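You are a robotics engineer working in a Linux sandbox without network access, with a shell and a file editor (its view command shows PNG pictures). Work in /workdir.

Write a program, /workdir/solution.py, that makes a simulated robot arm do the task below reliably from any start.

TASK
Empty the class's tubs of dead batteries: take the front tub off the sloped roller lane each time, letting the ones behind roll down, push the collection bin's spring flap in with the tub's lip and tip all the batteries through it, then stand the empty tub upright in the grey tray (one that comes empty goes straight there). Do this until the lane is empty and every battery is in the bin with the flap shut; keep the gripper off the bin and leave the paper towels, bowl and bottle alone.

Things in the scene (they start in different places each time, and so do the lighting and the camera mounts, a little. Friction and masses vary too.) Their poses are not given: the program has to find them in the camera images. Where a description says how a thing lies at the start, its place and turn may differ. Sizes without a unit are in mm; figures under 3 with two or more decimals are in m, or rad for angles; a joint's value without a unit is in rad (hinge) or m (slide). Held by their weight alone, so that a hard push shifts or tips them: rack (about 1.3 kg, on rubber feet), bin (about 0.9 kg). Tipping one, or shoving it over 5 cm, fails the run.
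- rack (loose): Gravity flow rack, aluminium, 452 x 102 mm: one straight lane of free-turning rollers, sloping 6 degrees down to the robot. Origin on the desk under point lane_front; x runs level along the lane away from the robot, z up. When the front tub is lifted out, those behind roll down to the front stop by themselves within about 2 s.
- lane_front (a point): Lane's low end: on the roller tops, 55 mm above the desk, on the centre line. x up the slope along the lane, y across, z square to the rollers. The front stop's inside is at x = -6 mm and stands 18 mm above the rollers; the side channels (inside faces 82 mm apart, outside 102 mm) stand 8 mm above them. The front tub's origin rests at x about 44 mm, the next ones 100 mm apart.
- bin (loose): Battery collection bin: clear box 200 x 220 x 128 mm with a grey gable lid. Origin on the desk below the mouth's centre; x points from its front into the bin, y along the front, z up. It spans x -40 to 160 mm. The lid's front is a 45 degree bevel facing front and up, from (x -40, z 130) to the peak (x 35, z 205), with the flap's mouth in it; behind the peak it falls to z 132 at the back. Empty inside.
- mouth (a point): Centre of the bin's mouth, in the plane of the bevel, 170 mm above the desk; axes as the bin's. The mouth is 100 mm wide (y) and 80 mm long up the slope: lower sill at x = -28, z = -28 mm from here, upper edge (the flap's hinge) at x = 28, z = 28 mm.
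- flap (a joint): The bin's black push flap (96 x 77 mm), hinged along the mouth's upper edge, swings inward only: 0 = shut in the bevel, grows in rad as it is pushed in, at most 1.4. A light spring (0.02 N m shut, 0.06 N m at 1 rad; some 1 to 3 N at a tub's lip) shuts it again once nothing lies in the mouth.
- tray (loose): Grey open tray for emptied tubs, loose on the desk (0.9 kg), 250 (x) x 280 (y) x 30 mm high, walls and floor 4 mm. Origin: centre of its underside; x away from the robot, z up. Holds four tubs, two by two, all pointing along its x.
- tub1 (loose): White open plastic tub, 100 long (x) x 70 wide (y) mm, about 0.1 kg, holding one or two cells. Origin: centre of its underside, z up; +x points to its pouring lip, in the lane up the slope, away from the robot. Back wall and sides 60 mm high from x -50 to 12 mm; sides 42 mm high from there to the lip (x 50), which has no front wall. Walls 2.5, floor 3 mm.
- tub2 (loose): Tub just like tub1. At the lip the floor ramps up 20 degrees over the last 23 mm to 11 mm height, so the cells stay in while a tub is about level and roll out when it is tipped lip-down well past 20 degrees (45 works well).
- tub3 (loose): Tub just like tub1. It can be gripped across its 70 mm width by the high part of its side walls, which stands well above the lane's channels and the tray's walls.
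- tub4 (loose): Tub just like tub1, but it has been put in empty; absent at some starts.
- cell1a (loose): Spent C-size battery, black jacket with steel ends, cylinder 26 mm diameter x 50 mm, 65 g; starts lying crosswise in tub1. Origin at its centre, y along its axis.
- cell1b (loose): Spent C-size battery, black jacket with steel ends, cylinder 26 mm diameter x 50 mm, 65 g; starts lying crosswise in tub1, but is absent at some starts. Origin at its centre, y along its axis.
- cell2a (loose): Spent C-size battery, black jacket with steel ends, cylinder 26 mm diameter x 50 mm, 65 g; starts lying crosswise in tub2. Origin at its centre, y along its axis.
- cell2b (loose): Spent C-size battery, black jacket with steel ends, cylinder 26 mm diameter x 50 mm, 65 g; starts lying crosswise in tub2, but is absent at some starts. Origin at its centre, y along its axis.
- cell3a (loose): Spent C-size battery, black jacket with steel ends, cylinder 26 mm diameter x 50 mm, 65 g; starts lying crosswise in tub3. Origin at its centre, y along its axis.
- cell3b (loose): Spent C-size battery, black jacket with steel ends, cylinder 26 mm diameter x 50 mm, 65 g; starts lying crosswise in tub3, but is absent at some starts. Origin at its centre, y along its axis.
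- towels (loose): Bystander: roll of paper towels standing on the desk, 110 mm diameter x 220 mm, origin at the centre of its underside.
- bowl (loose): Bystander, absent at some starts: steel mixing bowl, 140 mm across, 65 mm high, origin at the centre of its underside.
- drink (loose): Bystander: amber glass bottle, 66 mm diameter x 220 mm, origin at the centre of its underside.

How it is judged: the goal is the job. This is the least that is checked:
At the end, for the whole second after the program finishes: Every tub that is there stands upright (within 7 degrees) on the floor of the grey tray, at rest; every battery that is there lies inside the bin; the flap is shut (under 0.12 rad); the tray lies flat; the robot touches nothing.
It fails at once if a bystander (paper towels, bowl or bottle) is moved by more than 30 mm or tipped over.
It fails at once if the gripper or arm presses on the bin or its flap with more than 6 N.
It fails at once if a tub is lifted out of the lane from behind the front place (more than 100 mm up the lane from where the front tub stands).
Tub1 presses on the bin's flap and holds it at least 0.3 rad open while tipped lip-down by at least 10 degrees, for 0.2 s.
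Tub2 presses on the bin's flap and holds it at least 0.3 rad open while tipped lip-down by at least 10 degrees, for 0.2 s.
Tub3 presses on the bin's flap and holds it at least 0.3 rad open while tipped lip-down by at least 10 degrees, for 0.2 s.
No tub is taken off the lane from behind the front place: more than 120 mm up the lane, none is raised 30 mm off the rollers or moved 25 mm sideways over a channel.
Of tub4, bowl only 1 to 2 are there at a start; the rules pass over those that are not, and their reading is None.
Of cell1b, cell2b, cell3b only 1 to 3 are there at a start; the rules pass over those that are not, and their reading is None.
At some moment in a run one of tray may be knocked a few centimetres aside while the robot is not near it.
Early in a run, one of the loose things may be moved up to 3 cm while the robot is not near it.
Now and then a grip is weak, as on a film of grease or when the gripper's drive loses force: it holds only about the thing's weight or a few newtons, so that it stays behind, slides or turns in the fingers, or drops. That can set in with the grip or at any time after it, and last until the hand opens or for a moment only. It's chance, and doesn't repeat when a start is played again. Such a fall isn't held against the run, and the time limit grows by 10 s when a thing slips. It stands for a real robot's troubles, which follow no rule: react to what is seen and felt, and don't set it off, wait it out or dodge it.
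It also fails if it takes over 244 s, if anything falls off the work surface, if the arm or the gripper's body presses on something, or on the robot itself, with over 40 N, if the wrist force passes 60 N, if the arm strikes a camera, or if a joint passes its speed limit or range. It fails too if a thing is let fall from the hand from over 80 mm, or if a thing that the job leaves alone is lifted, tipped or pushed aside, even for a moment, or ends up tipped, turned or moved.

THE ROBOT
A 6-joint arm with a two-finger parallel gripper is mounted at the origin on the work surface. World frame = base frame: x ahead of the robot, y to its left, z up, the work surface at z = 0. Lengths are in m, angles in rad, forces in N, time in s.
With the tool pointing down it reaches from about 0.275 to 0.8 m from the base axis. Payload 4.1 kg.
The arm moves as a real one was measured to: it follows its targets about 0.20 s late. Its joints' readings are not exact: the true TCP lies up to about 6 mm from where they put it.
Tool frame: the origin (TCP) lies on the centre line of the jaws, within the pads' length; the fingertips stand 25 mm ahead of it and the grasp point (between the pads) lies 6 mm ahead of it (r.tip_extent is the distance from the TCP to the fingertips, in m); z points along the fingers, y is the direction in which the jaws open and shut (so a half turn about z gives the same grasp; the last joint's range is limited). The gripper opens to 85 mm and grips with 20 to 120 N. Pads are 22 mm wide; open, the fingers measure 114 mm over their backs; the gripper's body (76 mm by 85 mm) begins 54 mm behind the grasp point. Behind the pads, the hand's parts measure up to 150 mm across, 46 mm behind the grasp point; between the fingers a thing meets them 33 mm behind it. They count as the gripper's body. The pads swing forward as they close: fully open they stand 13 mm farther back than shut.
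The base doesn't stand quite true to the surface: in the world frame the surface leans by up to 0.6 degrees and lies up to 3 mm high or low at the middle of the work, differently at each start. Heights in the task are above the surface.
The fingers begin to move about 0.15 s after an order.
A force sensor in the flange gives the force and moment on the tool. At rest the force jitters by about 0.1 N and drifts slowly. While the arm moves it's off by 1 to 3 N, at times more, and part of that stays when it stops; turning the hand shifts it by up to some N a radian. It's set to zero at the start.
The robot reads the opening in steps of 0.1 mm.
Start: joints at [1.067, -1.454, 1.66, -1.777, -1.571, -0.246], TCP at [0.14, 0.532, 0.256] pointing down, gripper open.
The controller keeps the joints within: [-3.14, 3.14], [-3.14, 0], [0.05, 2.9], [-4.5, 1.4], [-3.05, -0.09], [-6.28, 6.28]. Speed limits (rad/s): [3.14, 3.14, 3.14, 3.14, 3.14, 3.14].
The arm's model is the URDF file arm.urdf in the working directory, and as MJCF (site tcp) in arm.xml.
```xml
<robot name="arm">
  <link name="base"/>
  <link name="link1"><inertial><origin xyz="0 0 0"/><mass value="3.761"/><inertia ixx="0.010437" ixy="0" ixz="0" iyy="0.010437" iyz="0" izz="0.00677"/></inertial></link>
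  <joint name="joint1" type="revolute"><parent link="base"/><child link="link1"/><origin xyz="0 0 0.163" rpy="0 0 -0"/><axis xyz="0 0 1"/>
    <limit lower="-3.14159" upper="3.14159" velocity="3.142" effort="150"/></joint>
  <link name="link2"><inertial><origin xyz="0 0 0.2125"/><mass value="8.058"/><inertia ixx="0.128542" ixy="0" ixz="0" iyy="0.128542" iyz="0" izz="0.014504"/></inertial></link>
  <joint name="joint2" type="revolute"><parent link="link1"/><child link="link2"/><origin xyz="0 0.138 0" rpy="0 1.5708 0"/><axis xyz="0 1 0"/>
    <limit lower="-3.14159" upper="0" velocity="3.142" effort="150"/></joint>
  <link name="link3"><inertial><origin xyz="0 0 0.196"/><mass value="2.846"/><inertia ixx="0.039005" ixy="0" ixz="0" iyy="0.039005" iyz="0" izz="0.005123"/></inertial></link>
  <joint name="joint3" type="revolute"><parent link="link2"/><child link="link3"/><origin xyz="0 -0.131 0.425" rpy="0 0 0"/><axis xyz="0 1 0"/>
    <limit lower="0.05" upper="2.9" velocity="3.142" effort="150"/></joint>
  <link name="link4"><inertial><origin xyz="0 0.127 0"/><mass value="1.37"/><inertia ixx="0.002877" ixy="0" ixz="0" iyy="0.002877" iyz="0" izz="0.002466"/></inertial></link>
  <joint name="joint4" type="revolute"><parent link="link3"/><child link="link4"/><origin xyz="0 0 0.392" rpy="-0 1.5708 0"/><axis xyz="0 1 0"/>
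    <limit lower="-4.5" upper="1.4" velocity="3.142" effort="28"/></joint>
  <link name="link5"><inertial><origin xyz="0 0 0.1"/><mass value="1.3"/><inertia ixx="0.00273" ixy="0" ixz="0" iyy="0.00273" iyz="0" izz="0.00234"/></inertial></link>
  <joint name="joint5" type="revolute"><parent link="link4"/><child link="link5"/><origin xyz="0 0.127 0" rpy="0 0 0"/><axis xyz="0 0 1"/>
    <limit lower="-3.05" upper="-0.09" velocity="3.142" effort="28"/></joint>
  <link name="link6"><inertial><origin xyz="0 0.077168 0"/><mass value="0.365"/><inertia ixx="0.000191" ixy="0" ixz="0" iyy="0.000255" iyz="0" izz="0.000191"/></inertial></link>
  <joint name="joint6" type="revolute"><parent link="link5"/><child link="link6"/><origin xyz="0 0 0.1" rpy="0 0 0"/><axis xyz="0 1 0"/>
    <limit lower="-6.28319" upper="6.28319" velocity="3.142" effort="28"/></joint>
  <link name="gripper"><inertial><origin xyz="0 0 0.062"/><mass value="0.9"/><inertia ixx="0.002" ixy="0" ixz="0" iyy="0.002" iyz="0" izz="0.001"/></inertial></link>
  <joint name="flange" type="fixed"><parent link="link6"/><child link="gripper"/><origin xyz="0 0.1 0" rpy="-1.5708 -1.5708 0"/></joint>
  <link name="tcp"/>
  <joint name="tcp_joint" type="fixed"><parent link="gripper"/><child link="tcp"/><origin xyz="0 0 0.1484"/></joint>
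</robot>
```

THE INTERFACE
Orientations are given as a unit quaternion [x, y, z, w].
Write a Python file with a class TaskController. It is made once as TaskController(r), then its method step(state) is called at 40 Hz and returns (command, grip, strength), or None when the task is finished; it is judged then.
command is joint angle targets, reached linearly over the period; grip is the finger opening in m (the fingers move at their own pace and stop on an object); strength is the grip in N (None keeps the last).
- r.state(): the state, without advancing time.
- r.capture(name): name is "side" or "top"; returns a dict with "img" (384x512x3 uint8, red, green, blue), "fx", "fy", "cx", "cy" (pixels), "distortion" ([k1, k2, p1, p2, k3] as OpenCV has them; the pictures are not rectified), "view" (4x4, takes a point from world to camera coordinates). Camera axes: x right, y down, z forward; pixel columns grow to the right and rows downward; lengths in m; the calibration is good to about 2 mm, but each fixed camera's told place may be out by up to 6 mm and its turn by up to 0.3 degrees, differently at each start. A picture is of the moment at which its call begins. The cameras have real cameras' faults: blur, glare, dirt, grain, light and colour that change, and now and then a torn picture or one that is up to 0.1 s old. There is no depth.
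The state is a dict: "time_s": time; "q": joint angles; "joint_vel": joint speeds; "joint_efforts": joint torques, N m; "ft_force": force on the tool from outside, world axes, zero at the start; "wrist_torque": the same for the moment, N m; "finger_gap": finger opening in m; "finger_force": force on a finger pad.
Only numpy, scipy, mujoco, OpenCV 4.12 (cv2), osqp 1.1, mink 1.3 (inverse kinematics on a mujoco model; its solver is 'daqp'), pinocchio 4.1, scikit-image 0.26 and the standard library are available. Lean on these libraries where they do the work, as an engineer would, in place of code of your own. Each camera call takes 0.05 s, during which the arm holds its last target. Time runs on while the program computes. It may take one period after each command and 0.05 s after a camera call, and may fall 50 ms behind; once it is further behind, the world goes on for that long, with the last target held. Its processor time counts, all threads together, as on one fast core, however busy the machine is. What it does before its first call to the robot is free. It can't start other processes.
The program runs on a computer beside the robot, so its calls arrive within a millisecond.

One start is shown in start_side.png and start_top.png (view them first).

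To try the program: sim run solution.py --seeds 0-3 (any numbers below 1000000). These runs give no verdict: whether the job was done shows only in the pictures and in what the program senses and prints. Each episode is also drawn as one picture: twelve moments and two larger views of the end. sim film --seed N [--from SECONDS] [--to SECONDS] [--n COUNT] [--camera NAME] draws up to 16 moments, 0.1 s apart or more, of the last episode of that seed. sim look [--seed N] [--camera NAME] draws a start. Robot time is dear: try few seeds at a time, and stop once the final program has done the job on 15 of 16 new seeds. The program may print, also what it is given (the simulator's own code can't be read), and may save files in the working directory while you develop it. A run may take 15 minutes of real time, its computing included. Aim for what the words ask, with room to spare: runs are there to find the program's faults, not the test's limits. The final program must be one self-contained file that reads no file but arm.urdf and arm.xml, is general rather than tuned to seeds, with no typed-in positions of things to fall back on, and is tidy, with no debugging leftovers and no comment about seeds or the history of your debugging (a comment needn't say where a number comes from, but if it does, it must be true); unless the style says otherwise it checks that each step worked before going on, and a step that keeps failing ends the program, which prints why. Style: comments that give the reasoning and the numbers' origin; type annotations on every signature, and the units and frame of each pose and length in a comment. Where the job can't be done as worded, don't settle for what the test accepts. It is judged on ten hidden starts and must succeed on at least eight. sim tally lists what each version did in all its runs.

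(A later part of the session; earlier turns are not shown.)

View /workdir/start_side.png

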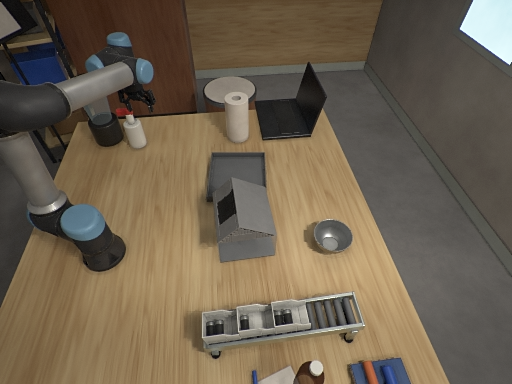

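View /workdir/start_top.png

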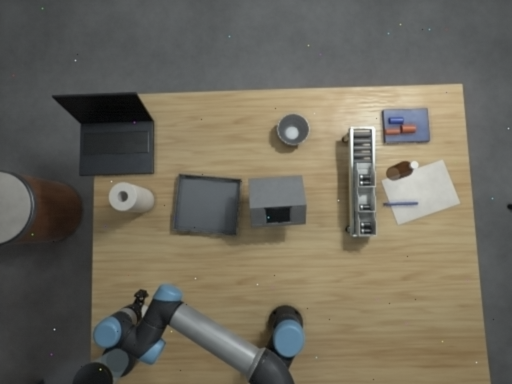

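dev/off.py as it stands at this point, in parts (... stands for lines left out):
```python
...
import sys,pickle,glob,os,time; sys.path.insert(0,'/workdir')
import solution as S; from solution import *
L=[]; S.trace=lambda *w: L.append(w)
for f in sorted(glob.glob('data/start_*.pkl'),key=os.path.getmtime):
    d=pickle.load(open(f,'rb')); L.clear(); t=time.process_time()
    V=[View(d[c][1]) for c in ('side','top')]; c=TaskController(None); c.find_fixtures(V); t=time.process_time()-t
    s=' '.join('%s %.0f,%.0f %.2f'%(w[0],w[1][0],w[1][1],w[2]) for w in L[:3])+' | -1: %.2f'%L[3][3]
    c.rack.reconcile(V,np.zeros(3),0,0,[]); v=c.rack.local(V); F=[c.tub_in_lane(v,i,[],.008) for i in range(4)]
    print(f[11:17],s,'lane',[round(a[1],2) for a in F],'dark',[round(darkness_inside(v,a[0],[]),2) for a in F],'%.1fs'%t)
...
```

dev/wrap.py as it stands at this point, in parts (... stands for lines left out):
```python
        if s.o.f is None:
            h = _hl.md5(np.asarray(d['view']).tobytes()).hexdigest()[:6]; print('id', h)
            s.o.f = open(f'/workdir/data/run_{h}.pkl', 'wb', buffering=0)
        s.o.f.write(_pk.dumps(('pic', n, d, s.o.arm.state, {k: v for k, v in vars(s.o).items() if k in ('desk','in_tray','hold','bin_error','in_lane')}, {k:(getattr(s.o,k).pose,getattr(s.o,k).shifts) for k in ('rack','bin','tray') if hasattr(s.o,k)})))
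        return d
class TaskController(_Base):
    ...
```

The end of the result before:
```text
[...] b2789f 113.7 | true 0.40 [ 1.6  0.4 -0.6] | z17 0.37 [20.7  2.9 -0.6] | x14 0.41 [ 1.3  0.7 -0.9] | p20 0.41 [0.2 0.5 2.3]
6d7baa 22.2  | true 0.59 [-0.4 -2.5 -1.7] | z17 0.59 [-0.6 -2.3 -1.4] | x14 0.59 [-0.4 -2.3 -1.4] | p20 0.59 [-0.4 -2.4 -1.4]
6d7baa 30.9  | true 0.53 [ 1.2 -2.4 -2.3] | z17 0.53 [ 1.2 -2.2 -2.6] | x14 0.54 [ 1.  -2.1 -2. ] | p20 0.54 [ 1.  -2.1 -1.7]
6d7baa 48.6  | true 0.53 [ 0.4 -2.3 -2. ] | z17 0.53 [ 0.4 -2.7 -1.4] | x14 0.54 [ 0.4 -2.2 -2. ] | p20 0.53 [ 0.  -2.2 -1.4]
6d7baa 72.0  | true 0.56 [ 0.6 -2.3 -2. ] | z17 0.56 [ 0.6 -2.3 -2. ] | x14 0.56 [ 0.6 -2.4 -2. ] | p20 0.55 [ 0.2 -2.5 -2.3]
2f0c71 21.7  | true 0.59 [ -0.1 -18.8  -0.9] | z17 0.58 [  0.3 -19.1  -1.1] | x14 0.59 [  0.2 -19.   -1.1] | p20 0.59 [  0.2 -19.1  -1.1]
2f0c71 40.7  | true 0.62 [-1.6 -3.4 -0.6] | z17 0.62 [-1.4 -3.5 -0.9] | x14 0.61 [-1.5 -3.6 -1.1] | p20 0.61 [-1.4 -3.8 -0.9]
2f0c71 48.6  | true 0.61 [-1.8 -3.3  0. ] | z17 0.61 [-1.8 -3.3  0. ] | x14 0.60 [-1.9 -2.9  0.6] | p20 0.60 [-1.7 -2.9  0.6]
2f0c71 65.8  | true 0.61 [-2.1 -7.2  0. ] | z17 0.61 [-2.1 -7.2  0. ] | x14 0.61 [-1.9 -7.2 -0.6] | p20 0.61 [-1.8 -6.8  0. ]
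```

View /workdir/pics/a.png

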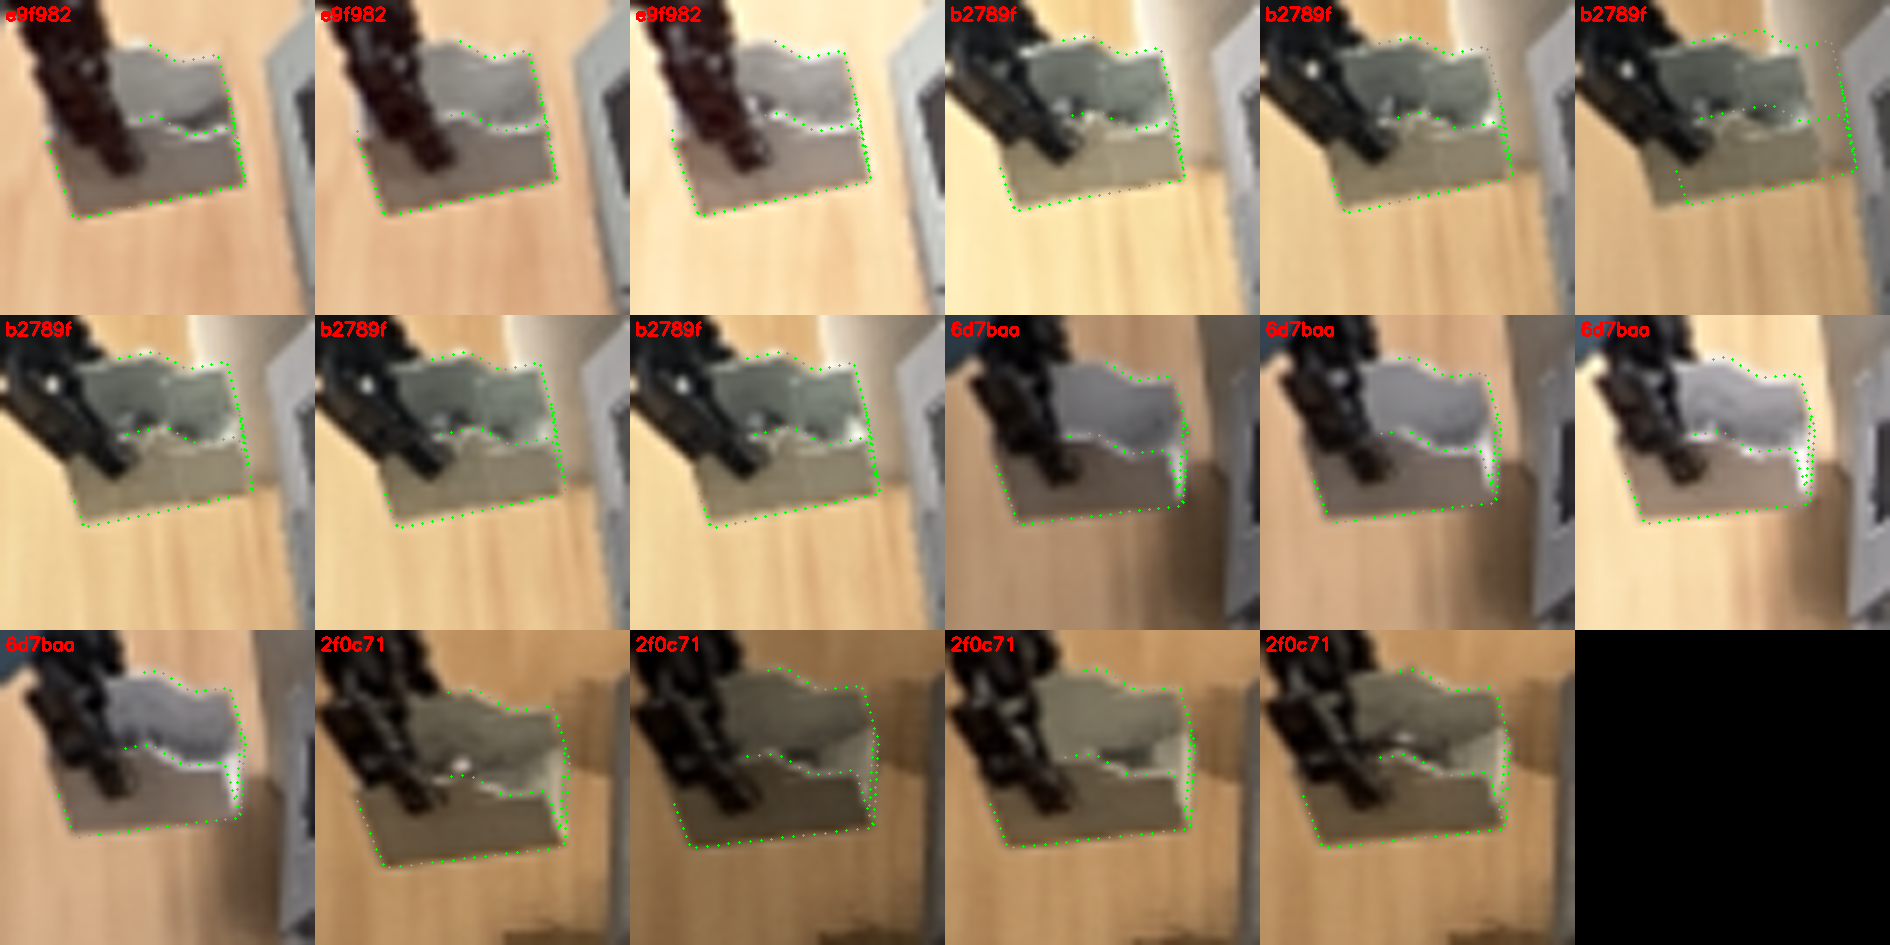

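```bash
cd /workdir; python - <<'E'
s=open('solution.py').read()
def rep(a,b):
    global s
    assert s.count(a)==1,(s.count(a),a); s=s.replace(a,b)
rep('''class Failure(Exception):''','''class Slip(Setback):
    """The load moved in the fingers or fell, or is about to; cells may have been spilt."""


class Failure(Exception):''')
rep('''# ------------------------------------------------------------------------- models of the things
''','''def clearance(points: Array, solids: Sequence[Array]) -> Array:
    """Least distance to any solid (along its axes, negative inside) over each set of points.

    `points` is (..., n, 3) and the result (...)."""
    least = np.full(points.shape[:-2], np.inf)
    for solid in solids:
        outside = (abs(apply(inv(solid), points)) - 1) * norm(solid[:3, :3], axis=0)
        least = np.minimum(least, outside.max(-1).min(-1))
    return least


def carried(frames: Array, points: Array) -> Array:
    """The same points of a body at each of several poses: (poses, n, 3)."""
    return points @ frames[:, :3, :3].transpose(0, 2, 1) + frames[:, None, :3, 3]


# ------------------------------------------------------------------------- models of the things
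''')
rep('''BIN = wireframe(  # the flap's outline is the clearest feature, so it counts twice
    12, [loop(-40, 130, 35, 205, 110), [(35, 110, 205), (160, 110, 132), (160, 0, 132)],
         loop(-40, 2, 160, 2, 110), *[loop(-28, 142, 28, 198, 50)] * 2],''','''BIN = wireframe(  # lid, floor (seen through the clear walls) and mouth
    10, [loop(-40, 130, 35, 205, 110), [(35, 110, 205), (160, 110, 132), (160, 0, 132)],
         loop(-40, 2, 160, 2, 110), loop(-28, 142, 28, 198, 50)],''')
rep('''OPEN_FINGERS = wireframe(  # hand frame; the half of the outline that faces -x
    4, [[(-11, 42.5, 14), (-11, 42.5, -12), (-11, 49, -12)],
        [(-7, 49, -11), (-7, 57, -11), (-7, 57, 14)],
        [(-13, 60, 32), (-13, 74, 32), (-13, 69, 64)]], [])''','''OPEN_FINGERS = wireframe(  # hand frame: the outline of pads, fingers and linkage seen from -x
    4, [[(-7, 42.5, 14), (-7, 42.5, -12), (-7, 49, -12)],
        [(-3, 49, -11), (-3, 57, -11), (-3, 57, 14)],
        [(-9, 60, 32), (-9, 74, 32), (-9, 69, 64)]], [])''')
rep('''

def lane_place(''','''
# What the hand and a carried tub have to keep clear of, each in its thing's frame.
TUB_BODY = box((-50, -35, 0), (50, 35, 60))
CELL_BODY = box((-13, -25, -13), (13, 25, 13))
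RACK_BODY = box((-12, -53, -100), (442, 53, 10), LANE)
BIN_BODY = box((-45, -115, 0), (165, 115, 205))  # 5 mm fat: the hand must not touch it
TRAY_BODY = box((-125, -140, 0), (125, 140, 30))
TRAY_WALLS = [solid for solid in TRAY.solids if solid[2, 3] > 0.01]


def hand_points(opening: float) -> Array:
    """Points on the fingers, linkage, body and wrist, in the hand frame."""
    finger = opening / 2 / MM + np.array([0, 14])
    return np.r_[lattice((-11, 0, 11), np.r_[finger, -finger], (-15, 0, 15)),
                 lattice((-19, 19), np.linspace(-75, 75, 7), (32, 52, 72)),
                 lattice((-40, 0, 40), (-43, 0, 43), np.linspace(48, 288, 7))] * MM


def lane_place(''')
rep('''    def project(self''','''    def without(self, points: Array) -> View:
        """This view with no edges in or near the outline of the world points."""
        keep = np.ones(self.light.shape, np.uint8)
        cv2.fillConvexPoly(keep, cv2.convexHull(np.int32(self.project(points).round())), 0)
        keep = cv2.erode(keep, np.ones((5, 5), np.uint8))[..., None]
        other = copy.copy(self)
        other.fine, other.coarse = self.fine * keep, self.coarse * keep
        return other

    def project(self''')
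rep('''        placed = shape.moved(frame)
        return shape.part(~hidden(placed.points, self.eye, placed.solids + solids))
''','''        """The points in sight at this pose, one to a pixel so that no edge counts twice."""
        placed = shape.moved(frame)
        seen = np.flatnonzero(~hidden(placed.points, self.eye, placed.solids + solids))
        pixels = (self.project(placed.points[seen]) / 1.3).round() @ (1, 1000)
        return shape.part(np.sort(seen[np.unique(pixels, return_index=True)[1]]))
''')
a=s.index("@dataclass\nclass Fixture"); b=s.index("FIXTURE_SCORE = 0.25")
s=s[:a]+'''def find_cells(views: Sequence[View], before: Sequence[View], floor: float,
               solids: list[Array]) -> list[Array]:
    """Poses of cells that lie on the desk or in the tray (at world z `floor`): small dark blobs
    that the top camera did not see `before`, and that the side camera sees too if it can."""
    marks = []
    for view, old in zip(views, before):
        light = cv2.GaussianBlur(view.light, (0, 0), 0.7)
        blobs = cv2.morphologyEx(light, cv2.MORPH_BLACKHAT, np.ones((17, 17), np.uint8))
        darkened = cv2.GaussianBlur(old.light, (0, 0), 0.7) - light
        marks.append(np.minimum(blobs, darkened - np.median(darkened)))
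    spots = lattice(np.arange(0.1, 0.85, 0.004), np.arange(-0.6, 0.7, 0.004), (floor + 0.013,))
    spots = spots[views[1].sample(marks[1], spots) > CELL_CONTRAST]
    spots = spots[~hidden(spots, views[1].eye, solids)]
    core = lattice((-7, 0, 7), (-16, -8, 0, 8, 16), (0,)) * MM  # cell frame
    flanks = lattice((-20, 20), (-16, -8, 0, 8, 16), (0,)) * MM
    turns = poses(lattice(*[(0,)] * 5, np.arange(-90, 90, 10) * DEG))
    cells = []
    while len(spots) and len(cells) < 4:
        seen_from_side = ~hidden(spots, views[0].eye, solids)
        inner, outer = (
            np.array([view.sample(mark, spots[:, None, None] + carried(turns, part)).mean(2)
                      for view, mark in zip(views, marks)]) for part in (core, flanks))
        inner[0, ~seen_from_side] = inner[1, ~seen_from_side]
        outer[0, ~seen_from_side] = outer[1, ~seen_from_side]
        scores = (inner - 0.4 * outer).mean(0) * (inner.min(0) > 0.7 * CELL_CONTRAST)
        spot, turn = np.unravel_index(scores.argmax(), scores.shape)
        trace("cell?", spots[spot] * 1000, scores.max(), inner[:, spot, turn] * 100)
        if scores.max() < CELL_CONTRAST:
            break
        cells.append(pose(*spots[spot]) @ turns[turn])
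        spots = spots[norm(spots - spots[spot], axis=1) > 0.025]
    return cells


@dataclass
class Fixture:
    """The rack, bin or tray: its pose, and how far each camera shows things near it displaced."""

    name: str
    shape: Shape
    pose: Array
    shifts: Array = field(default_factory=lambda: np.zeros((2, 3)))  # side, top; world

    def local(self, views: Sequence[View]) -> list[View]:
        return [view.shifted(shift) for view, shift in zip(views, self.shifts)]

    def solids(self) -> list[Array]:
        return self.shape.moved(self.pose).solids

    def track(self, views: Sequence[View], solids: list[Array]) -> None:
        """Follow a knock of some centimetres."""
        found, score = fit(self.local(views), self.shape, self.pose, flat(0.066, 0.25),
                           flat(0.006, 0.05), solids)
        trace(self.name, coords(inv(self.pose) @ found) * 1000, score)
        if score < FIXTURE_SCORE:
            raise Setback(f"the {self.name} cannot be made out")
        self.pose = found

    def reconcile(self, views: Sequence[View], shifts: Array, desk: float, top_weight: float,
                  solids: list[Array]) -> None:
        """Fit in each camera alone, and correct the shifts so that both agree on one pose."""
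        self.shifts = shifts
        side, top = (coords(fit([view], self.shape, at_height(self.pose, desk), flat(0.028, 0.03),
                                flat(0.004, 0.015), solids)[0]) for view in self.local(views))
        agreed = side + top_weight * (top - side)
        agreed[5] = (side[5] + top[5]) / 2
        self.pose = pose(*agreed)
        self.shifts = shifts + np.array([side[:3], top[:3]]) - agreed[:3]
        trace(self.name, agreed * 1000, self.shifts.ravel() * 1000)


'''+s[b:]
rep('''TUB_SCORE = 0.25
CELL_DARKNESS = 1.0
''','''TUB_SCORE = 0.3
CELL_CONTRAST = 0.4
''')
rep('''        return cv2.remap(image, self.project(points.reshape(-1, 1, 3)), None, cv2.INTER_LINEAR,
                         borderMode=cv2.BORDER_REPLICATE).reshape(points.shape[:-1])''','''        pixels = np.moveaxis(self.project(points), -1, 0)
        return map_coordinates(image, pixels[::-1], order=1, mode="nearest")''')
rep("import uniform_filter1d","import map_coordinates, uniform_filter1d")
rep('''        self.opening, self.strength = OPEN, 60.0
        self.held_width: float | None = None  # of the thing that should be between the pads
''','''        self.opening, self.strength = OPEN, SOFT_GRIP
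        self.held_width: float | None = None  # of the thing that should be between the pads
        self.mind_weak_grip = False  # whether a fall of the pads' force interrupts a move
''')
rep('''OPEN = 0.085
''','''OPEN = 0.085
SOFT_GRIP, FIRM_GRIP = 25.0, 80.0  # N
''')
rep('''        if self.held_width and self.state["finger_gap"] < self.held_width - 0.005:
            self.held_width = None
            raise Setback("the load slipped out of the fingers")
''','''        if not self.held_width:
            return
        if self.state["finger_gap"] < self.held_width - 0.005:
            self.held_width = None
            raise Slip("the load slipped out of the fingers")
        if self.mind_weak_grip and self.state["finger_force"] < FIRM_GRIP / 3:
            self.mind_weak_grip = False
            raise Slip("the grip went weak")
''')
a=s.index("    def grip(self"); b=s.index("# ---------------------------------------------------------------------------------------- job")
s=s[:a]+'''    def grip(self, least: float, most: float) -> Steps:
        """Close on a thing whose width lies in this range, and check that it is held firmly.

        The pads swing forward as they close, so they land softly before they squeeze."""
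        self.opening, self.strength = least - 0.008, SOFT_GRIP
        yield from self.wait(0.3 + (self.state["finger_gap"] - least) / 0.12)
        self.strength = FIRM_GRIP
        yield from self.wait(0.35)
        gap, force = float(self.state["finger_gap"]), self.state["finger_force"]
        if not least < gap < most or force < FIRM_GRIP / 2:
            raise Setback(f"no firm grip ({gap / MM:.0f} mm, {force:.0f} N)")
        self.held_width, self.mind_weak_grip = gap, True

    def release(self, opening: float = OPEN) -> Steps:
        self.held_width, self.opening = None, opening
        yield from self.wait(0.45)


'''+s[b:]
a=s.index("TUB_WIDTH = 0.070")
s=s[:a]+'''TRAVEL_HEIGHT = 0.195  # of the TCP over the desk: a held tub clears the tubs in lane and tray
TRAY_FLOOR = 0.004
MAX_SETBACKS = 8


def grasp(lean: float, x: float = -0.017) -> Array:
    """The hand's pose in a tub's frame, leaning back from the lip by `lean`.

    By default the pads are over the centre of mass of a loaded tub, so that it has little cause to
    turn. They sit higher with more lean, which keeps the linkage (27 mm behind the TCP) off the
    rim."""
    return pose(x, 0, 0.043 + 0.011 * abs(lean), pitch=-lean)


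def lip_at(x: float, z: float, tilt: float) -> Array:
    """A tub's pose in the bin's frame, from its lip's place (mm from the mouth's centre) and its
    lip-down tilt (degrees)."""
    return pose(x * MM, 0, 0.170 + z * MM, pitch=tilt * DEG) @ pose(-0.050, 0, -0.011)


# The tub goes in level, 11 mm over the sill, and tips only once its lip is inside. It is the top
# corners of the side walls, 31 mm above the lip, that hold the flap, so the cells' way out is
# 31 mm times the cosine of the angle between flap and tub. At 62 degrees that passes their 26 mm
# from x = -2 on, with under 2 N on the flap; at 50 degrees it takes enough to slide the bin.
# From x = 8 on the walls meet the upper edge of the mouth.
STAND_OFF = lip_at(-68, -5, -5)
ENTRY = lip_at(-6, -6, 0)
TIPPING = [lip_at(-5, -14, 25), lip_at(-5, -16, 62)]
POURING = lip_at(4, -16, 62)

# Tub poses in the tray's frame, far row first: 12 mm between the rows, 15 mm to the end walls.
SLOTS = [pose(x, y, TRAY_FLOOR) for x in (0.056, -0.056) for y in (0.060, -0.060)]
# The ways a fallen tub can lie, in a frame on the desk under its middle.
UPRIGHT = np.eye(4)
RESTS = [UPRIGHT, pose(0, 0.030, 0.035, roll=90 * DEG), pose(0, -0.030, 0.035, roll=-90 * DEG),
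         pose(0.030, 0, 0.050, pitch=-90 * DEG), pose(z=0.060, roll=180 * DEG)]


@dataclass(eq=False)
class Stowed:
    """A tub in the tray."""

    place: Array  # its pose in the tray's frame
    pours: int  # how often it has been tipped since cells last went in
    loaded: bool = False  # known to hold cells, whatever the cameras say


@dataclass
class Held:
    """The tub in the hand."""

    hold: Array  # the hand's pose in the tub's frame
    origin: Array  # the hand's pose where it was gripped
    loaded: bool
    pours: int


class TaskController:
    """Looks at the scene, does the most pressing thing, and looks again, until nothing is left."""

    def __init__(self, r: Any) -> None:
        self.robot = r
        self.arm = Arm()
        self.job = self.run()
        self.desk = 0.0  # world z of the desk at the rack, by the joints' readings
        self.tub_count = self.in_lane = 0
        self.empty_turn: int | None = None  # how many tubs come before the one put in empty
        self.in_tray: list[Stowed] = []
        self.held: Held | None = None
        self.cells: list[Array] = []  # poses of spilt cells
        self.may_have_spilt = False
        self.last_hold = np.zeros(3)  # where the TCP was when something last went wrong
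        self.bin_error = np.zeros(3)  # seen minus expected place of a tub held before the bin

    def step(self, state: dict[str, Any]) -> tuple[Array, float, float] | None:
        self.arm.sense(state)
        try:
            next(self.job)
        except StopIteration:
            print("Done: the lane is empty, the tubs stand empty in the tray, the flap is shut.")
            return None
        except (Failure, Setback) as reason:
            print(f"Stopped: {reason}.")
            return None
        return self.arm.target, self.arm.opening, self.arm.strength

    def run(self) -> Steps:
        yield from self.calibrate()
        for setbacks in itertools.count():
            try:
                if setbacks:
                    yield from self.recover()
                while (yield from self.do_next()):
                    pass
                return
            except Setback as reason:
                if setbacks == MAX_SETBACKS:
                    raise Failure(f"too many setbacks, the last: {reason}") from None
                print(f"{self.arm.state['time_s']:.0f} s: {reason}; trying again.")
                self.may_have_spilt |= isinstance(reason, Slip) and (
                    self.held is None or self.held.loaded)
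                if self.held:
                    self.last_hold = self.arm.hand()[:3, 3]

    def do_next(self) -> Steps:
        """One piece of the job; False when there is none left."""
        yield from self.travel(self.rack.pose @ pose(-0.07, 0, TRAVEL_HEIGHT))
        views = self.look()
        self.survey_tray(views, forget=True)
        front = self.survey_lane(views)
        if self.in_lane + len(self.in_tray) < self.tub_count or self.may_have_spilt:
            yield from self.tidy_up()
            return True
        if self.in_lane and front is None:
            raise Setback("no tub stands at the front stop")
        for stowed in self.in_tray:
            tub = self.tray.pose @ stowed.place
            loaded = stowed.loaded or (stowed.pours < 2 and self.darkness(self.tray, views, tub) > 1)
            in_the_way = self.in_lane and not any(
                (abs(stowed.place - slot)[:2, 3] < (0.014, 0.025)).all()
                and abs(stowed.place[1, 0]) < 0.2 for slot in SLOTS)
            if loaded or in_the_way:
                yield from self.process(tub, loaded, stowed)
                return True
        if front is not None:
            empty = (self.tub_count - self.in_lane == self.empty_turn
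                     and self.darkness(self.rack, views, front) < 1.2)
            yield from self.process(front, not empty)
            return True
        self.final_check(views)
        return False

    # -- finding the fixtures

    def look(self) -> list[View]:
        return [View(self.robot.capture(name)) for name in ("side", "top")]

    def blockers(self, but: Fixture | None = None) -> list[Array]:
        """The arm's and the fixtures' solids, which can hide an edge."""
        return self.arm.solids() + [
            solid for thing in (self.rack, self.bin, self.tray) if thing is not but
            for solid in thing.solids()]

    def find_fixtures(self, views: list[View]) -> None:
        """Search the arm's reach for the rack, bin and tray, which face the robot."""
        found, solids = [], []
        for name, shape in (("rack", loaded_rack(3)), ("bin", BIN), ("tray", TRAY)):
            frame, score = fit(views, shape, pose(0.5), (0.26, 0.62, 0, 0, 0, 0.5),
                               flat(0.01, 0.07), solids, tries=8)
            trace(name, coords(frame) * 1000, score)
            if score < FIXTURE_SCORE:
                raise Failure(f"the {name} was not found")
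            found.append(Fixture(name, shape, frame))
            solids = solids + found[-1].solids()
        self.rack, self.bin, self.tray = found
        # A row of tubs looks much the same one place further on.
        if self.tub_in_lane(views[:1], -1, [], 0.02)[1] > TUB_SCORE:
            self.rack.pose = self.rack.pose @ pose(-0.1 * np.cos(6 * DEG))

    def calibrate(self) -> Steps:
        """Tie the cameras to the arm: together they can be out by more than the 7 mm that the
        open fingers have to spare beside a tub."""
        self.start_views, self.start_hand = self.look(), self.arm.hand()
        self.find_fixtures(self.start_views)
        side_shift = yield from self.show_fingers()
        self.desk = yield from self.feel_desk()
        # The side camera is now true at the rack; further off, both cameras have an equal say.
        self.rack.reconcile(self.start_views, np.array([side_shift, np.zeros(3)]), self.desk, 0, [])
        solids = self.rack.solids()
        for thing in (self.bin, self.tray):
            thing.reconcile(self.start_views, self.rack.shifts, self.desk, 0.5, solids)
            solids = solids + thing.solids()
        views = self.rack.local(self.start_views)
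        fits = [self.tub_in_lane(views, index, [], 0.008) for index in range(4)]
        self.tub_count = self.in_lane = 3 + (fits[3][1] > TUB_SCORE)
        if self.tub_count == 4:  # the fourth tub of a start is an empty one
            self.empty_turn = int(np.argmin([darkness_inside(views, tub, []) for tub, _ in fits]))

    def show_fingers(self) -> Steps:
        """How far (world) the side camera shows the open fingers from where the joints put them."""
        # Broadside to the camera, near the base, and higher than anything on the desk.
        yield from self.arm.move(pose(0.31, 0.25, 0.30, yaw=1.5), pose(0.28, -0.17, 0.28, yaw=1.9))
        for _ in range(3):
            side, hand = View(self.robot.capture("side")), self.arm.hand()
            seen, score = fit([side], OPEN_FINGERS, hand, flat(0.021, 0), flat(0.003, 0), [])
            if score > TUB_SCORE:
                sight = (hand[:3, 3] - side.eye) / norm(hand[:3, 3] - side.eye)
                shift = (seen - hand)[:3, 3]
                trace("fingers", shift * 1000, score)
                return shift - sight * (shift @ sight)  # one picture says nothing about depth
            yield from self.arm.wait(0.5)
        raise Failure("the side camera does not see the fingers")

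    def feel_desk(self) -> Steps:
        """The desk's z before the lane. Its lean and height and the joints' errors add up to less
        than 15 mm; at 6 mm/s the arm's lag presses the shut fingers on it with about 20 N."""
        arm = self.arm
        arm.opening = 0.0
        spot = self.rack.pose @ pose(-0.1, 0, self.robot.tip_extent)
        yield from arm.move(at_height(spot, 0.17), pose(z=0.015) @ spot, turn=2.0)
        contact = yield from arm.feel(pose(z=-0.015) @ spot, speed=0.006)
        if contact is None:
            raise Failure("the fingers did not meet the desk")
        yield from arm.move(at_height(spot, 0.1), settle=0)
        arm.opening = OPEN
        trace("desk", contact[2, 3] * 1000 - 25)
        return contact[2, 3] - self.robot.tip_extent

    # -- keeping track of the tubs

    def tub_in_lane(self, views: list[View], index: int, solids: list[Array],
                    span: float) -> tuple[Array, float]:
        return fit(views, TUB.part(TUB.is_rim), self.rack.pose @ lane_place(index),
                   flat(span, 0.08), flat(0.004, 0.04), solids, tries=2)

    def survey_lane(self, views: list[View]) -> Array | None:
        """Update the rack's pose and the count of its tubs; the front tub's pose, if any."""
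        solids = self.arm.solids()
        self.rack.shape = loaded_rack(max(self.in_lane - 1, 0))
        self.rack.track(views, solids)
        local = self.rack.local(views)
        fits = [self.tub_in_lane(local, index, solids, 0.008) for index in range(4)]
        trace("lane", np.array([100 * score for _, score in fits]))
        present = [score > TUB_SCORE for _, score in fits]
        self.in_lane = min(sum(present), 4 - len(self.in_tray))
        self.tub_count = max(self.tub_count, self.in_lane + len(self.in_tray))
        self.rack.shape = loaded_rack(self.in_lane)
        if not (self.in_lane and present[0]):
            return None
        # The sharper side camera, which was tied to the fingers, has the last word.
        return polish(local[:1], TUB.part(TUB.is_rim), fits[0][0], flat(0.003, 0.02), solids)[0]

    def stowed_bodies(self, but: Stowed | None = None) -> list[Array]:
        return [self.tray.pose @ stowed.place @ TUB_BODY
                for stowed in self.in_tray if stowed is not but]

    def survey_tray(self, views: list[View], forget: bool) -> None:
        """Update the poses of the tray and its tubs. With a clear view, `forget` those not seen."""
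        self.tray.track(views, self.blockers(but=self.tray) + self.stowed_bodies())
        local, solids = self.tray.local(views), self.blockers()
        for stowed in list(self.in_tray):
            tub, score = fit(local, TUB, self.tray.pose @ stowed.place, flat(0.024, 0.2),
                             flat(0.004, 0.1), solids + self.stowed_bodies(but=stowed))
            trace("in tray", coords(inv(self.tray.pose) @ tub) * 1000, score)
            if score > TUB_SCORE:
                stowed.place = inv(self.tray.pose) @ tub
            elif forget:
                self.in_tray.remove(stowed)
                self.last_hold = tub[:3, 3]

    def darkness(self, near: Fixture, views: list[View], tub: Array) -> float:
        value = darkness_inside(near.local(views), tub, self.arm.solids())
        trace("darkness", value)
        return value

    def sight_held(self, views: list[View]) -> tuple[Array, Array]:
        """Before the bin: the held tub's pose by the joints, and as the side camera sees it."""
        expected = self.arm.hand() @ inv(self.held.hold)
        side = [self.bin.local(views)[0].without(apply(self.bin.pose, BIN.points))]
        step, solids = (0.004, 0, 0.004, 0, 0.1, 0), self.blockers()
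        near, near_score = polish(side, TUB, pose(*self.bin_error) @ expected, step, solids)
        far, far_score = fit(side, TUB, expected, (0.024, 0, 0.032, 0, 0.6, 0), step, solids)
        # A slip is the rarer case, so it has to explain the picture clearly better.
        seen, score = (far, far_score) if far_score > near_score + 0.05 else (near, near_score)
        trace("held", (seen - expected)[:3, 3] * 1000, coords(inv(expected) @ seen)[4] / DEG,
              near_score, far_score)
        if score < TUB_SCORE:
            raise Slip("the held tub cannot be made out")
        return expected, seen

    def final_check(self, views: list[View]) -> None:
        if any(self.darkness(self.tray, views, self.tray.pose @ stowed.place) > 1
               for stowed in self.in_tray):
            raise Failure("a tub still looks as if it held a cell after being tipped twice")
        # A shut flap shows the same black patch in the lid as at the start.
        self.bin.track(views, self.blockers(but=self.bin))
        side = self.bin.local(views)[0]
        slope = np.arange(-20, 21, 5)
        flap, lid = (side.sample(side.light, apply(self.bin.pose, MM * np.array(
            [(s, y, 170 + s) for s in slope for y in ys]))) for ys in ((-30, 0, 30), (-80, 80)))
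        trace("flap", np.median(lid) - np.percentile(flap, 80), np.ptp(flap))
        if np.percentile(flap, 80) > np.median(lid):
            raise Failure("the flap does not look shut")

    # -- moving tubs

    def travel(self, goal: Array, *then: Array, speed: float = 0.4) -> Steps:
        """Go to a hand pose at travelling height, round the front of the bin, and `then` on."""
        here = pose(*self.arm.aim)
        height = self.desk + TRAVEL_HEIGHT
        route = [at_height(here, height)] if here[2, 3] < height - 0.03 else []
        ends = [apply(inv(self.bin.pose), frame[:3, 3]) for frame in (here, goal)]
        sides = [np.sign(y) * (abs(y) > 0.12) for _, y, _ in ends]
        for (x, _, _), side in zip(ends, sides):
            # 0.13 before the mouth a held tub's lip clears the bin's front by 25 mm, and
            # 0.21 beside it the fingers clear its side by 50 mm.
            if sides[0] != sides[1] and side and x > -0.13:
                corner = here.copy()
                corner[:3, 3] = apply(self.bin.pose, (-0.13, 0.21 * side, TRAVEL_HEIGHT))
                route.append(corner)
        yield from self.arm.move(*route, goal, *then, speed=speed, turn=1.6)

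    def raised(self, hand: Array) -> Array:
        return at_height(hand, self.desk + TRAVEL_HEIGHT)

    def process(self, tub: Array, loaded: bool, stowed: Stowed | None = None) -> Steps:
        """Take a tub, tip it into the bin if it holds cells, and stand it in the tray."""
        hold = self.choose_grasp(tub, loaded, stowed)
        yield from self.pick(tub, hold, loaded, stowed)
        # Where only an awkward grasp was possible, the tub is gripped afresh from the tray.
        if loaded and self.can_pour(hold):
            yield from self.pour()
        yield from self.stow()

    def can_pour(self, hold: Array) -> bool:
        """Whether this grasp keeps the hand off the lid, and within reach, when tipped."""
        return (hold[0, 3] < -0.01 and coords(hold)[4] < -9 * DEG
                and self.arm.ease(self.bin.pose @ pose(0.01) @ POURING @ hold) > 0.1)

    def pouring_grasp(self) -> Array:
        for lean in np.arange(10, 36, 5) * DEG:
            if self.can_pour(grasp(lean)):
                return grasp(lean)
        raise Failure("the bin is out of reach")

    def obstacles(self, but: Stowed | None = None) -> list[Array]:
        """What stands on the desk, apart from the rack."""
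        return [self.bin.pose @ BIN_BODY, *(self.tray.pose @ wall for wall in TRAY_WALLS),
                *self.stowed_bodies(but), *(cell @ CELL_BODY for cell in self.cells)]

    def choose_grasp(self, tub: Array, loaded: bool, stowed: Stowed | None) -> Array:
        """The first grasp, in order of preference, that is in reach and has room for the hand."""
        holds = [self.pouring_grasp() if loaded else grasp(5 * DEG)] + [
            grasp(lean * DEG, x) for x in (-0.017, -0.036, 0.002) for lean in (0, -20, 20, -35, 35)]
        room = clearance(carried(tub @ np.array(holds), hand_points(OPEN)),
                         self.obstacles(stowed) + [self.rack.pose @ RACK_BODY])
        for wanted in (0.005, 0.0):
            for hold in np.array(holds)[room > wanted]:
                if self.arm.ease(tub @ hold) > 0:
                    return hold
        raise Setback("there is no room to grip a tub")

    def pick(self, tub: Array, hold: Array, loaded: bool, stowed: Stowed | None) -> Steps:
        """Grip a tub and lift it square to its floor, clear of the one behind."""
        arm = self.arm
        trace("pick", coords(tub) * 1000, coords(hold) * 1000)

        def above(height: float) -> Array:
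            return tub @ pose(z=height) @ hold

        arm.opening = OPEN
        yield from self.travel(self.raised(above(0.08)), above(0.042))
        # Slowly while the fingertips pass the rim, on which they would land if the pose were off.
        if (yield from arm.feel(above(0.024), speed=0.016, settle=0)) is not None:
            raise Setback("a finger landed on the tub")
        if (yield from arm.feel(above(0), speed=0.04)) is not None:
            raise Setback("the fingers did not get down beside the tub")
        yield from arm.grip(0.066, 0.074)
        self.held = Held(hold, above(0), loaded, stowed.pours if stowed else 0)
        if stowed:
            self.in_tray.remove(stowed)
        yield from arm.move(above(0.075), speed=0.11, settle=0)

    def before_bin(self, tub: Array) -> Array:
        """The hand pose that brings the held tub to a pose in the bin's frame."""
        return pose(*-self.bin_error) @ self.bin.pose @ tub @ self.held.hold

    def pour(self) -> Steps:
        arm, held = self.arm, self.held
        yield from self.travel(self.before_bin(STAND_OFF), speed=0.35)
        views = self.look()
        self.bin.track(views, self.blockers(but=self.bin))
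        expected, seen = self.sight_held(views)
        # A small or repeated offset is the cameras' and joints' error here; a new one is a slip.
        known, self.bin_error = self.bin_error, (seen - expected)[:3, 3]
        if (abs(coords(inv(expected) @ seen)[4]) > 7 * DEG
                or (norm(self.bin_error) > 0.009 and norm(self.bin_error - known) > 0.005)):
            held.hold = inv(seen) @ expected @ held.hold
            self.bin_error = self.bin_error.clip(-0.008, 0.008)
            raise Slip("the tub has shifted in the fingers")
        yield from arm.move(self.before_bin(STAND_OFF), self.before_bin(ENTRY), speed=0.08,
                            settle=0)
        # With the lip in the mouth the best place for the cells is the bin, weak grip or not.
        arm.mind_weak_grip = False
        yield from arm.move(*map(self.before_bin, TIPPING), speed=0.08, turn=0.7, settle=0.1)
        deeper = pose(0.003 * held.pours)  # if a cell stayed behind last time
        yield from arm.feel(self.before_bin(deeper @ POURING), speed=0.012, limit=6)
        yield from arm.wait(0.6)
        yield from arm.move(*map(self.before_bin, [*TIPPING[::-1], ENTRY, STAND_OFF]),
                            speed=0.11, turn=0.9)
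        held.pours += 1
        views = self.look()
        expected, seen = self.sight_held(views)
        expected = pose(*self.bin_error) @ expected
        if abs(coords(inv(expected) @ seen)[4]) > 7 * DEG or norm((seen - expected)[:3, 3]) > 0.008:
            held.hold = inv(seen) @ expected @ held.hold
            raise Slip("the tub shifted in the fingers while it was tipped")
        held.loaded, arm.mind_weak_grip = False, True
        self.bin.track(views, self.blockers(but=self.bin))

    def footprint(self) -> Array:
        """The held tub and the opened hand, as points in the tub's frame."""
        return np.r_[TUB.points[::2], apply(self.held.hold, hand_points(OPEN))]

    def free_slot(self) -> Array | None:
        """A pose in the tray for the held tub, nudged away from whatever has crept near it."""
        nudges = lattice(np.arange(-3, 4) * 0.003, np.arange(-2, 3) * 0.006, *[(0,)] * 4)
        holds = [self.held.hold] + [self.pouring_grasp()] * self.held.loaded
        for slot in SLOTS:
            if any(norm((stowed.place - slot)[:2, 3]) < 0.06 for stowed in self.in_tray):
                continue
            # Turned end for end, the hand leans away from the base when the tray is close to it.
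            for turn in (np.eye(4), pose(yaw=np.pi)):
                tubs = self.tray.pose @ slot @ poses(nudges) @ turn
                room = clearance(carried(tubs, self.footprint()), self.obstacles())
                best = (room.clip(max=0.011) - 0.1 * norm(nudges, axis=1)).argmax()
                if room[best] > 0.004 and all(self.arm.ease(tubs[best] @ h) > 0 for h in holds):
                    return tubs[best]
        return None

    def stow(self) -> Steps:
        """Stand the held tub in the tray, which may have been knocked since it was last seen."""
        for looked in (False, True):
            tub = self.free_slot()
            if tub is None:
                raise Setback("the tray has no room for the tub")
            if not looked:
                yield from self.travel(self.raised(tub @ self.held.hold))
                self.survey_tray(self.look(), forget=False)
        stowed = Stowed(inv(self.tray.pose) @ tub, self.held.pours, self.held.loaded)
        yield from self.put_down(tub @ self.held.hold, 0.016)
        self.in_tray.append(stowed)
        yield from self.let_go()

    def put_down(self, hand: Array, doubt: float) -> Steps:
        """Lower the held tub until it stands, which it will within `doubt` of the hand pose."""
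        arm = self.arm
        arm.mind_weak_grip = False
        yield from self.travel(self.raised(hand), pose(z=0.09) @ hand, settle=0)
        contact = yield from arm.feel(pose(z=doubt) @ hand, speed=0.11, limit=6, settle=0.1)
        if contact is None:
            # A weak grip lets the tub slide up between the fingers instead of pushing back.
            contact = yield from arm.feel(pose(z=-0.012) @ hand, speed=doubt)
        trace("floor", np.nan if contact is None else (contact - hand)[2, 3] * 1000)

    def let_go(self) -> Steps:
        self.held = None
        yield from self.arm.release()
        yield from self.arm.move(pose(z=0.05) @ pose(*self.arm.aim), speed=0.15, settle=0)

    # -- putting things right

    def recover(self) -> Steps:
        """Get the hand empty and clear, standing a tub that is still in it somewhere safe."""
        arm, held = self.arm, self.held
        arm.mind_weak_grip = False
        here = pose(*arm.aim)
        x, y, _ = apply(inv(self.bin.pose), here[:3, 3])
        if x > -0.12 and abs(y) < 0.1:  # at the mouth: back out the way the hand went in
            tilt = max(0.0, coords(inv(self.bin.pose) @ here)[4])
            away = self.bin.pose[:3, :3] @ (-0.12 - x, 0, 0.03 * np.sin(tilt))
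            yield from arm.move(pose(*away) @ here @ pose(pitch=-tilt), speed=0.08, turn=0.7)
        if held and arm.held_width:
            if norm((arm.hand() - held.origin)[:3, 3]) < 0.03:
                yield from arm.feel(held.origin, speed=0.04, limit=6)  # hardly lifted: put it back
            else:
                yield from self.put_down(self.nearest_free_spot() @ held.hold, 0.03)
            self.last_hold = arm.hand()[:3, 3]
        yield from self.let_go()

    def nearest_free_spot(self) -> Array:
        """A level pose for the held tub on bare desk or in the tray, as near as may be."""
        now = coords(self.arm.hand() @ inv(self.held.hold))
        offsets = np.arange(-0.3, 0.31, 0.02)
        rows = lattice(now[0] + offsets, now[1] + offsets, (self.desk,), (0,), (0,), (now[5],))
        tubs = poses(rows[np.argsort(norm(rows[:, :2] - now[:2], axis=1))])
        # Bare desk was as warm in colour at the start as the desk between base and fixtures.
        top = self.tray.local(self.start_views)[1]
        floor = carried(tubs, lattice((-0.07, 0, 0.07), (-0.07, 0, 0.07), (0,)))
        warmth = top.sample(top.warmth, floor)
        tubs = tubs[warmth.min(1) > 0.6 * np.median(warmth)][:150]
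        solids = [self.bin.pose @ BIN_BODY, self.tray.pose @ TRAY_BODY,
                  *(cell @ CELL_BODY for cell in self.cells),
                  self.rack.pose @ box((-12, -53, 0), (442, 53, 160))]
        tubs = tubs[clearance(carried(tubs, self.footprint()), solids) > 0.02]
        spots = list(itertools.islice(
            (tub for tub in tubs if self.arm.ease(tub @ self.held.hold) > 0), 1))
        slot = self.free_slot()
        spots += [] if slot is None else [slot]
        if not spots:
            raise Failure("there is nowhere to put the tub down")
        return min(spots, key=lambda tub: norm(tub[:2, 3] - now[:2]))

    def tidy_up(self) -> Steps:
        """Look for a missing tub and spilt cells from where the arm started, and deal with one."""
        yield from self.travel(pose(0.29, 0.25, 0.28), self.start_hand)
        views = self.look()
        self.bin.track(views, self.blockers(but=self.bin))
        self.survey_tray(views, forget=False)
        stray = None
        if self.in_lane + len(self.in_tray) < self.tub_count:
            stray = self.find_stray(views)
        solids = self.blockers(but=self.tray) + self.stowed_bodies() + [
            self.bin.pose @ BIN_BODY, self.rack.pose @ box((-25, -65, 0), (455, 65, 165)),
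            *([] if stray is None else [stray @ TUB_BODY])]
        self.cells = find_cells(self.tray.local(views), self.start_views, self.desk, solids)
        self.may_have_spilt = bool(self.cells)
        yield from self.arm.move(pose(0.29, 0.25, 0.28), settle=0)
        if stray is not None:
            if stray[2, 2] < 0.8:
                raise Failure("a tub has fallen over")
            yield from self.process(stray, True)
        elif self.cells and self.in_tray:
            yield from self.gather(self.cells[0])

    def find_stray(self, views: list[View]) -> Array:
        """The pose of a tub near where the hand last held one, however it lies."""
        near = min((self.rack, self.bin, self.tray),
                   key=lambda thing: norm(thing.pose[:2, 3] - self.last_hold[:2]))
        local, solids = near.local(views), self.blockers() + self.stowed_bodies()
        offsets = np.arange(-0.24, 0.241, 0.01)
        spots = lattice(self.last_hold[0] + offsets, self.last_hold[1] + offsets, (self.desk,))
        taken = [self.bin.pose @ BIN_BODY, self.rack.pose @ RACK_BODY, *self.stowed_bodies()]
        spots = spots[clearance(spots[:, None] + (0, 0, 0.02), taken) > 0.02]
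        results = []
        for rest in RESTS:
            frames, scores = [], []
            for yaw in np.arange(0, 360, 15) * DEG:
                turned = pose(yaw=yaw) @ rest
                parts = [view.visible(TUB, pose(*self.last_hold[:2]) @ turned, [])
                         .part(slice(None, None, 2)) for view in local]
                frames.append(np.tile(turned, (len(spots), 1, 1)))
                frames[-1][:, :3, 3] += spots
                scores.append(agreement(local, parts, frames[-1], coarse=True))
            step = abs(inv(rest)[:3, :3]) @ np.array([(0.006, 0), (0.006, 0), (0, 0.13)])
            results.append(best_of(local, TUB, np.concatenate(frames), np.concatenate(scores),
                                   step.T.ravel().round(6), solids, tries=6))
            trace("stray", coords(results[-1][0]) * 1000, results[-1][1])
        tub, score = max(results, key=lambda result: result[1])
        if score < TUB_SCORE:
            raise Setback("a tub is missing")
        return tub

    def gather(self, cell: Array) -> Steps:
        """Put a spilt cell into a tub in the tray, from which it goes to the bin like the rest."""
        arm = self.arm
        floor = self.desk + TRAY_FLOOR * (clearance(cell[None, :3, 3],
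                                                    [self.tray.pose @ TRAY_BODY]) < 0)
        solids = [*self.obstacles()[:-len(self.cells)], self.rack.pose @ RACK_BODY,
                  *(other @ CELL_BODY for other in self.cells if other is not cell)]
        # Across the cell or by its ends, fingertips 5 mm over the floor, leaning if need be.
        options = [(at_height(cell, floor + 0.028) @ pose(yaw=yaw * DEG) @ pose(pitch=lean * DEG),
                    opening) for lean in (0, 25, -25)
                   for yaw, opening in ((90, 0.05), (-90, 0.05), (0, 0.07), (180, 0.07))]
        options = [(hand, opening, clearance(apply(hand, hand_points(opening)), solids))
                   for hand, opening in options if hand[0, 0] > -0.05 and arm.ease(hand) > 0]
        if not options:
            raise Setback("a spilt cell is out of reach")
        hand, arm.opening, room = max(options, key=lambda option: min(option[2], 0.006))
        if clearance(apply(hand, hand_points(arm.opening)), [self.bin.pose @ BIN_BODY]) < 0:
            raise Setback("a spilt cell lies too close to the bin")
        trace("gather", coords(hand) * 1000, room * 1000)
        yield from self.travel(self.raised(hand), pose(z=0.035) @ hand)
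        yield from arm.feel(hand, speed=0.02)
        yield from arm.grip(0.022, 0.056)
        arm.mind_weak_grip = False
        # It goes in crosswise, from 2 cm over the tub's floor, with the fingers hardly opened.
        stowed = max(self.in_tray, key=lambda stowed: stowed.loaded)
        across = arm.held_width < 0.04
        over = self.tray.pose @ stowed.place @ pose(-0.005, 0, 0.055 if across else 0.085)
        over = max((over @ pose(yaw=(90 * across + flip) * DEG) for flip in (0, 180)),
                   key=lambda frame: frame[0, 0])
        yield from self.travel(self.raised(over), pose(z=0.04) @ over)
        yield from arm.feel(over, speed=0.04)
        yield from arm.release(arm.held_width + 0.012)
        stowed.loaded, stowed.pours = True, 0
        yield from arm.move(self.raised(over), settle=0)
'''
rep('''    def travel(self, goal: Array, *then: Array, speed: float = 0.4) -> Steps:''','''    def travel(self, goal: Array, *then: Array, speed: float = 0.4, settle: float = 0.3) -> Steps:''')
rep("*then, speed=speed, turn=1.6)","*then, speed=speed, turn=1.6, settle=settle)")
open('solution.py','w').write(s)
E
sed -i "s/if k in ('desk','in_tray','hold','bin_error','in_lane')}/if k in ('desk','bin_error','in_lane','tub_count','last_hold')}|{'in_tray':[vars(t) for t in s.o.in_tray],'held':s.o.held and vars(s.o.held)}/" dev/wrap.py
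cat > dev/off.py <<'E'
import sys,pickle,glob,os,time; sys.path.insert(0,'/workdir')
import solution as S; from solution import *
L=[]; S.trace=lambda *w: L.append(w)
for f in sorted(glob.glob('data/start_*.pkl'),key=os.path.getmtime):
    d=pickle.load(open(f,'rb')); L.clear(); t=time.process_time()
    V=[View(d[c][1]) for c in ('side','top')]; c=TaskController(None); c.find_fixtures(V); t=time.process_time()-t
    s=' '.join('%s %.0f,%.0f %.2f'%(w[0],w[1][0],w[1][1],w[2]) for w in L[:3])
    c.rack.reconcile(V,np.zeros((2,3)),0,0,[]); v=c.rack.local(V); F=[c.tub_in_lane(v,i,[],.008) for i in range(4)]
    print(f[11:17],s,'lane',[round(a[1],2) for a in F],'dark',[round(darkness_inside(v,a[0],[]),2) for a in F],'%.1fs'%t)
E
export OMP_NUM_THREADS=1 OPENBLAS_NUM_THREADS=1; python dev/off.py
```

```text
47b0dc rack 316,-296 0.55 bin 453,394 0.51 tray 413,95 0.64 lane [0.65, 0.58, 0.57, 0.51] dark [1.88, 1.92, 2.22, 0.6] 3.4s
5bba26 rack 396,-315 0.60 bin 508,411 0.56 tray 527,107 0.67 lane [0.64, 0.61, 0.58, 0.52] dark [2.04, 2.78, 2.66, 0.58] 3.2s
e87869 rack 445,-212 0.43 bin 559,388 0.46 tray 599,35 0.60 lane [0.65, 0.6, 0.58, 0.12] dark [1.95, 1.94, 2.06, 0.8] 3.1s
08e5c6 rack 346,-321 0.58 bin 439,282 0.63 tray 501,-89 0.66 lane [0.63, 0.6, 0.58, 0.51] dark [2.42, 1.95, 2.34, 0.84] 4.0s
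565652 rack 379,-229 0.56 bin 555,411 0.56 tray 491,76 0.65 lane [0.55, 0.49, 0.5, 0.51] dark [2.1, 2.01, 2.14, 0.76] 4.5s
e195e4 rack 348,-316 0.51 bin 451,103 0.53 tray 389,408 0.62 lane [0.61, 0.53, 0.54, 0.48] dark [2.07, 2.0, 1.93, 0.49] 3.1s
84231c rack 345,-319 0.49 bin 443,54 0.52 tray 482,364 0.64 lane [0.49, 0.49, 0.49, 0.45] dark [2.48, 2.15, 2.1, 0.7] 3.6s
7a01da rack 359,-339 0.47 bin 496,-99 0.59 tray 428,219 0.63 lane [0.45, 0.48, 0.44, 0.46] dark [1.59, 1.73, 1.84, 0.83] 3.0s
d721f6 rack 403,-225 0.57 bin 519,366 0.57 tray 476,63 0.68 lane [0.63, 0.6, 0.57, 0.42] dark [1.94, 2.07, 1.48, 0.49] 2.9s
d8808b rack 440,-239 0.55 bin 561,7 0.48 tray 495,319 0.56 lane [0.56, 0.56, 0.6, 0.52] dark [2.17, 1.64, 1.55, 0.47] 2.9s
2183a2 rack 341,-327 0.54 bin 425,383 0.52 tray 434,42 0.60 lane [0.6, 0.56, 0.57, 0.49] dark [2.03, 1.89, 2.06, 0.55] 3.0s
eea4ed rack 388,-205 0.52 bin 446,377 0.51 tray 476,25 0.59 lane [0.52, 0.57, 0.57, 0.52] dark [2.04, 2.22, 1.98, 0.61] 3.8s
96d87a rack 301,-302 0.54 bin 469,381 0.52 tray 429,92 0.62 lane [0.53, 0.51, 0.49, 0.43] dark [1.91, 1.74, 1.94, 0.69] 3.1s
b7c470 rack 328,-351 0.45 bin 464,-98 0.51 tray 426,204 0.62 lane [0.39, 0.39, 0.4, 0.39] dark [1.49, 1.71, 1.9, 0.8] 2.8s
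8b55d0 rack 415,-247 0.50 bin 458,348 0.54 tray 552,-11 0.62 lane [0.57, 0.48, 0.48, 0.43] dark [1.8, 1.91, 1.73, 0.56] 3.1s
233547 rack 398,-219 0.49 bin 490,50 0.54 tray 474,402 0.57 lane [0.56, 0.62, 0.57, 0.44] dark [1.48, 1.84, 1.77, 0.1] 2.8s
29bdb4 rack 430,-220 0.49 bin 561,36 0.55 tray 560,345 0.60 lane [0.64, 0.58, 0.56, 0.44] dark [1.91, 1.82, 1.81, 0.37] 3.1s
52c3d7 rack 350,-335 0.46 bin 417,35 0.53 tray 434,384 0.64 lane [0.48, 0.55, 0.54, 0.49] dark [1.6, 1.79, 2.31, 0.62] 2.8s
b864f8 rack 413,-226 0.53 bin 565,-3 0.53 tray 577,351 0.63 lane [0.56, 0.49, 0.45, 0.46] dark [1.87, 1.83, 1.72, 0.49] 3.5s
e3ce14 rack 435,-202 0.48 bin 513,-4 0.56 tray 529,379 0.62 lane [0.61, 0.52, 0.54, 0.42] dark [1.96, 1.98, 1.81, 0.6] 2.8s
```

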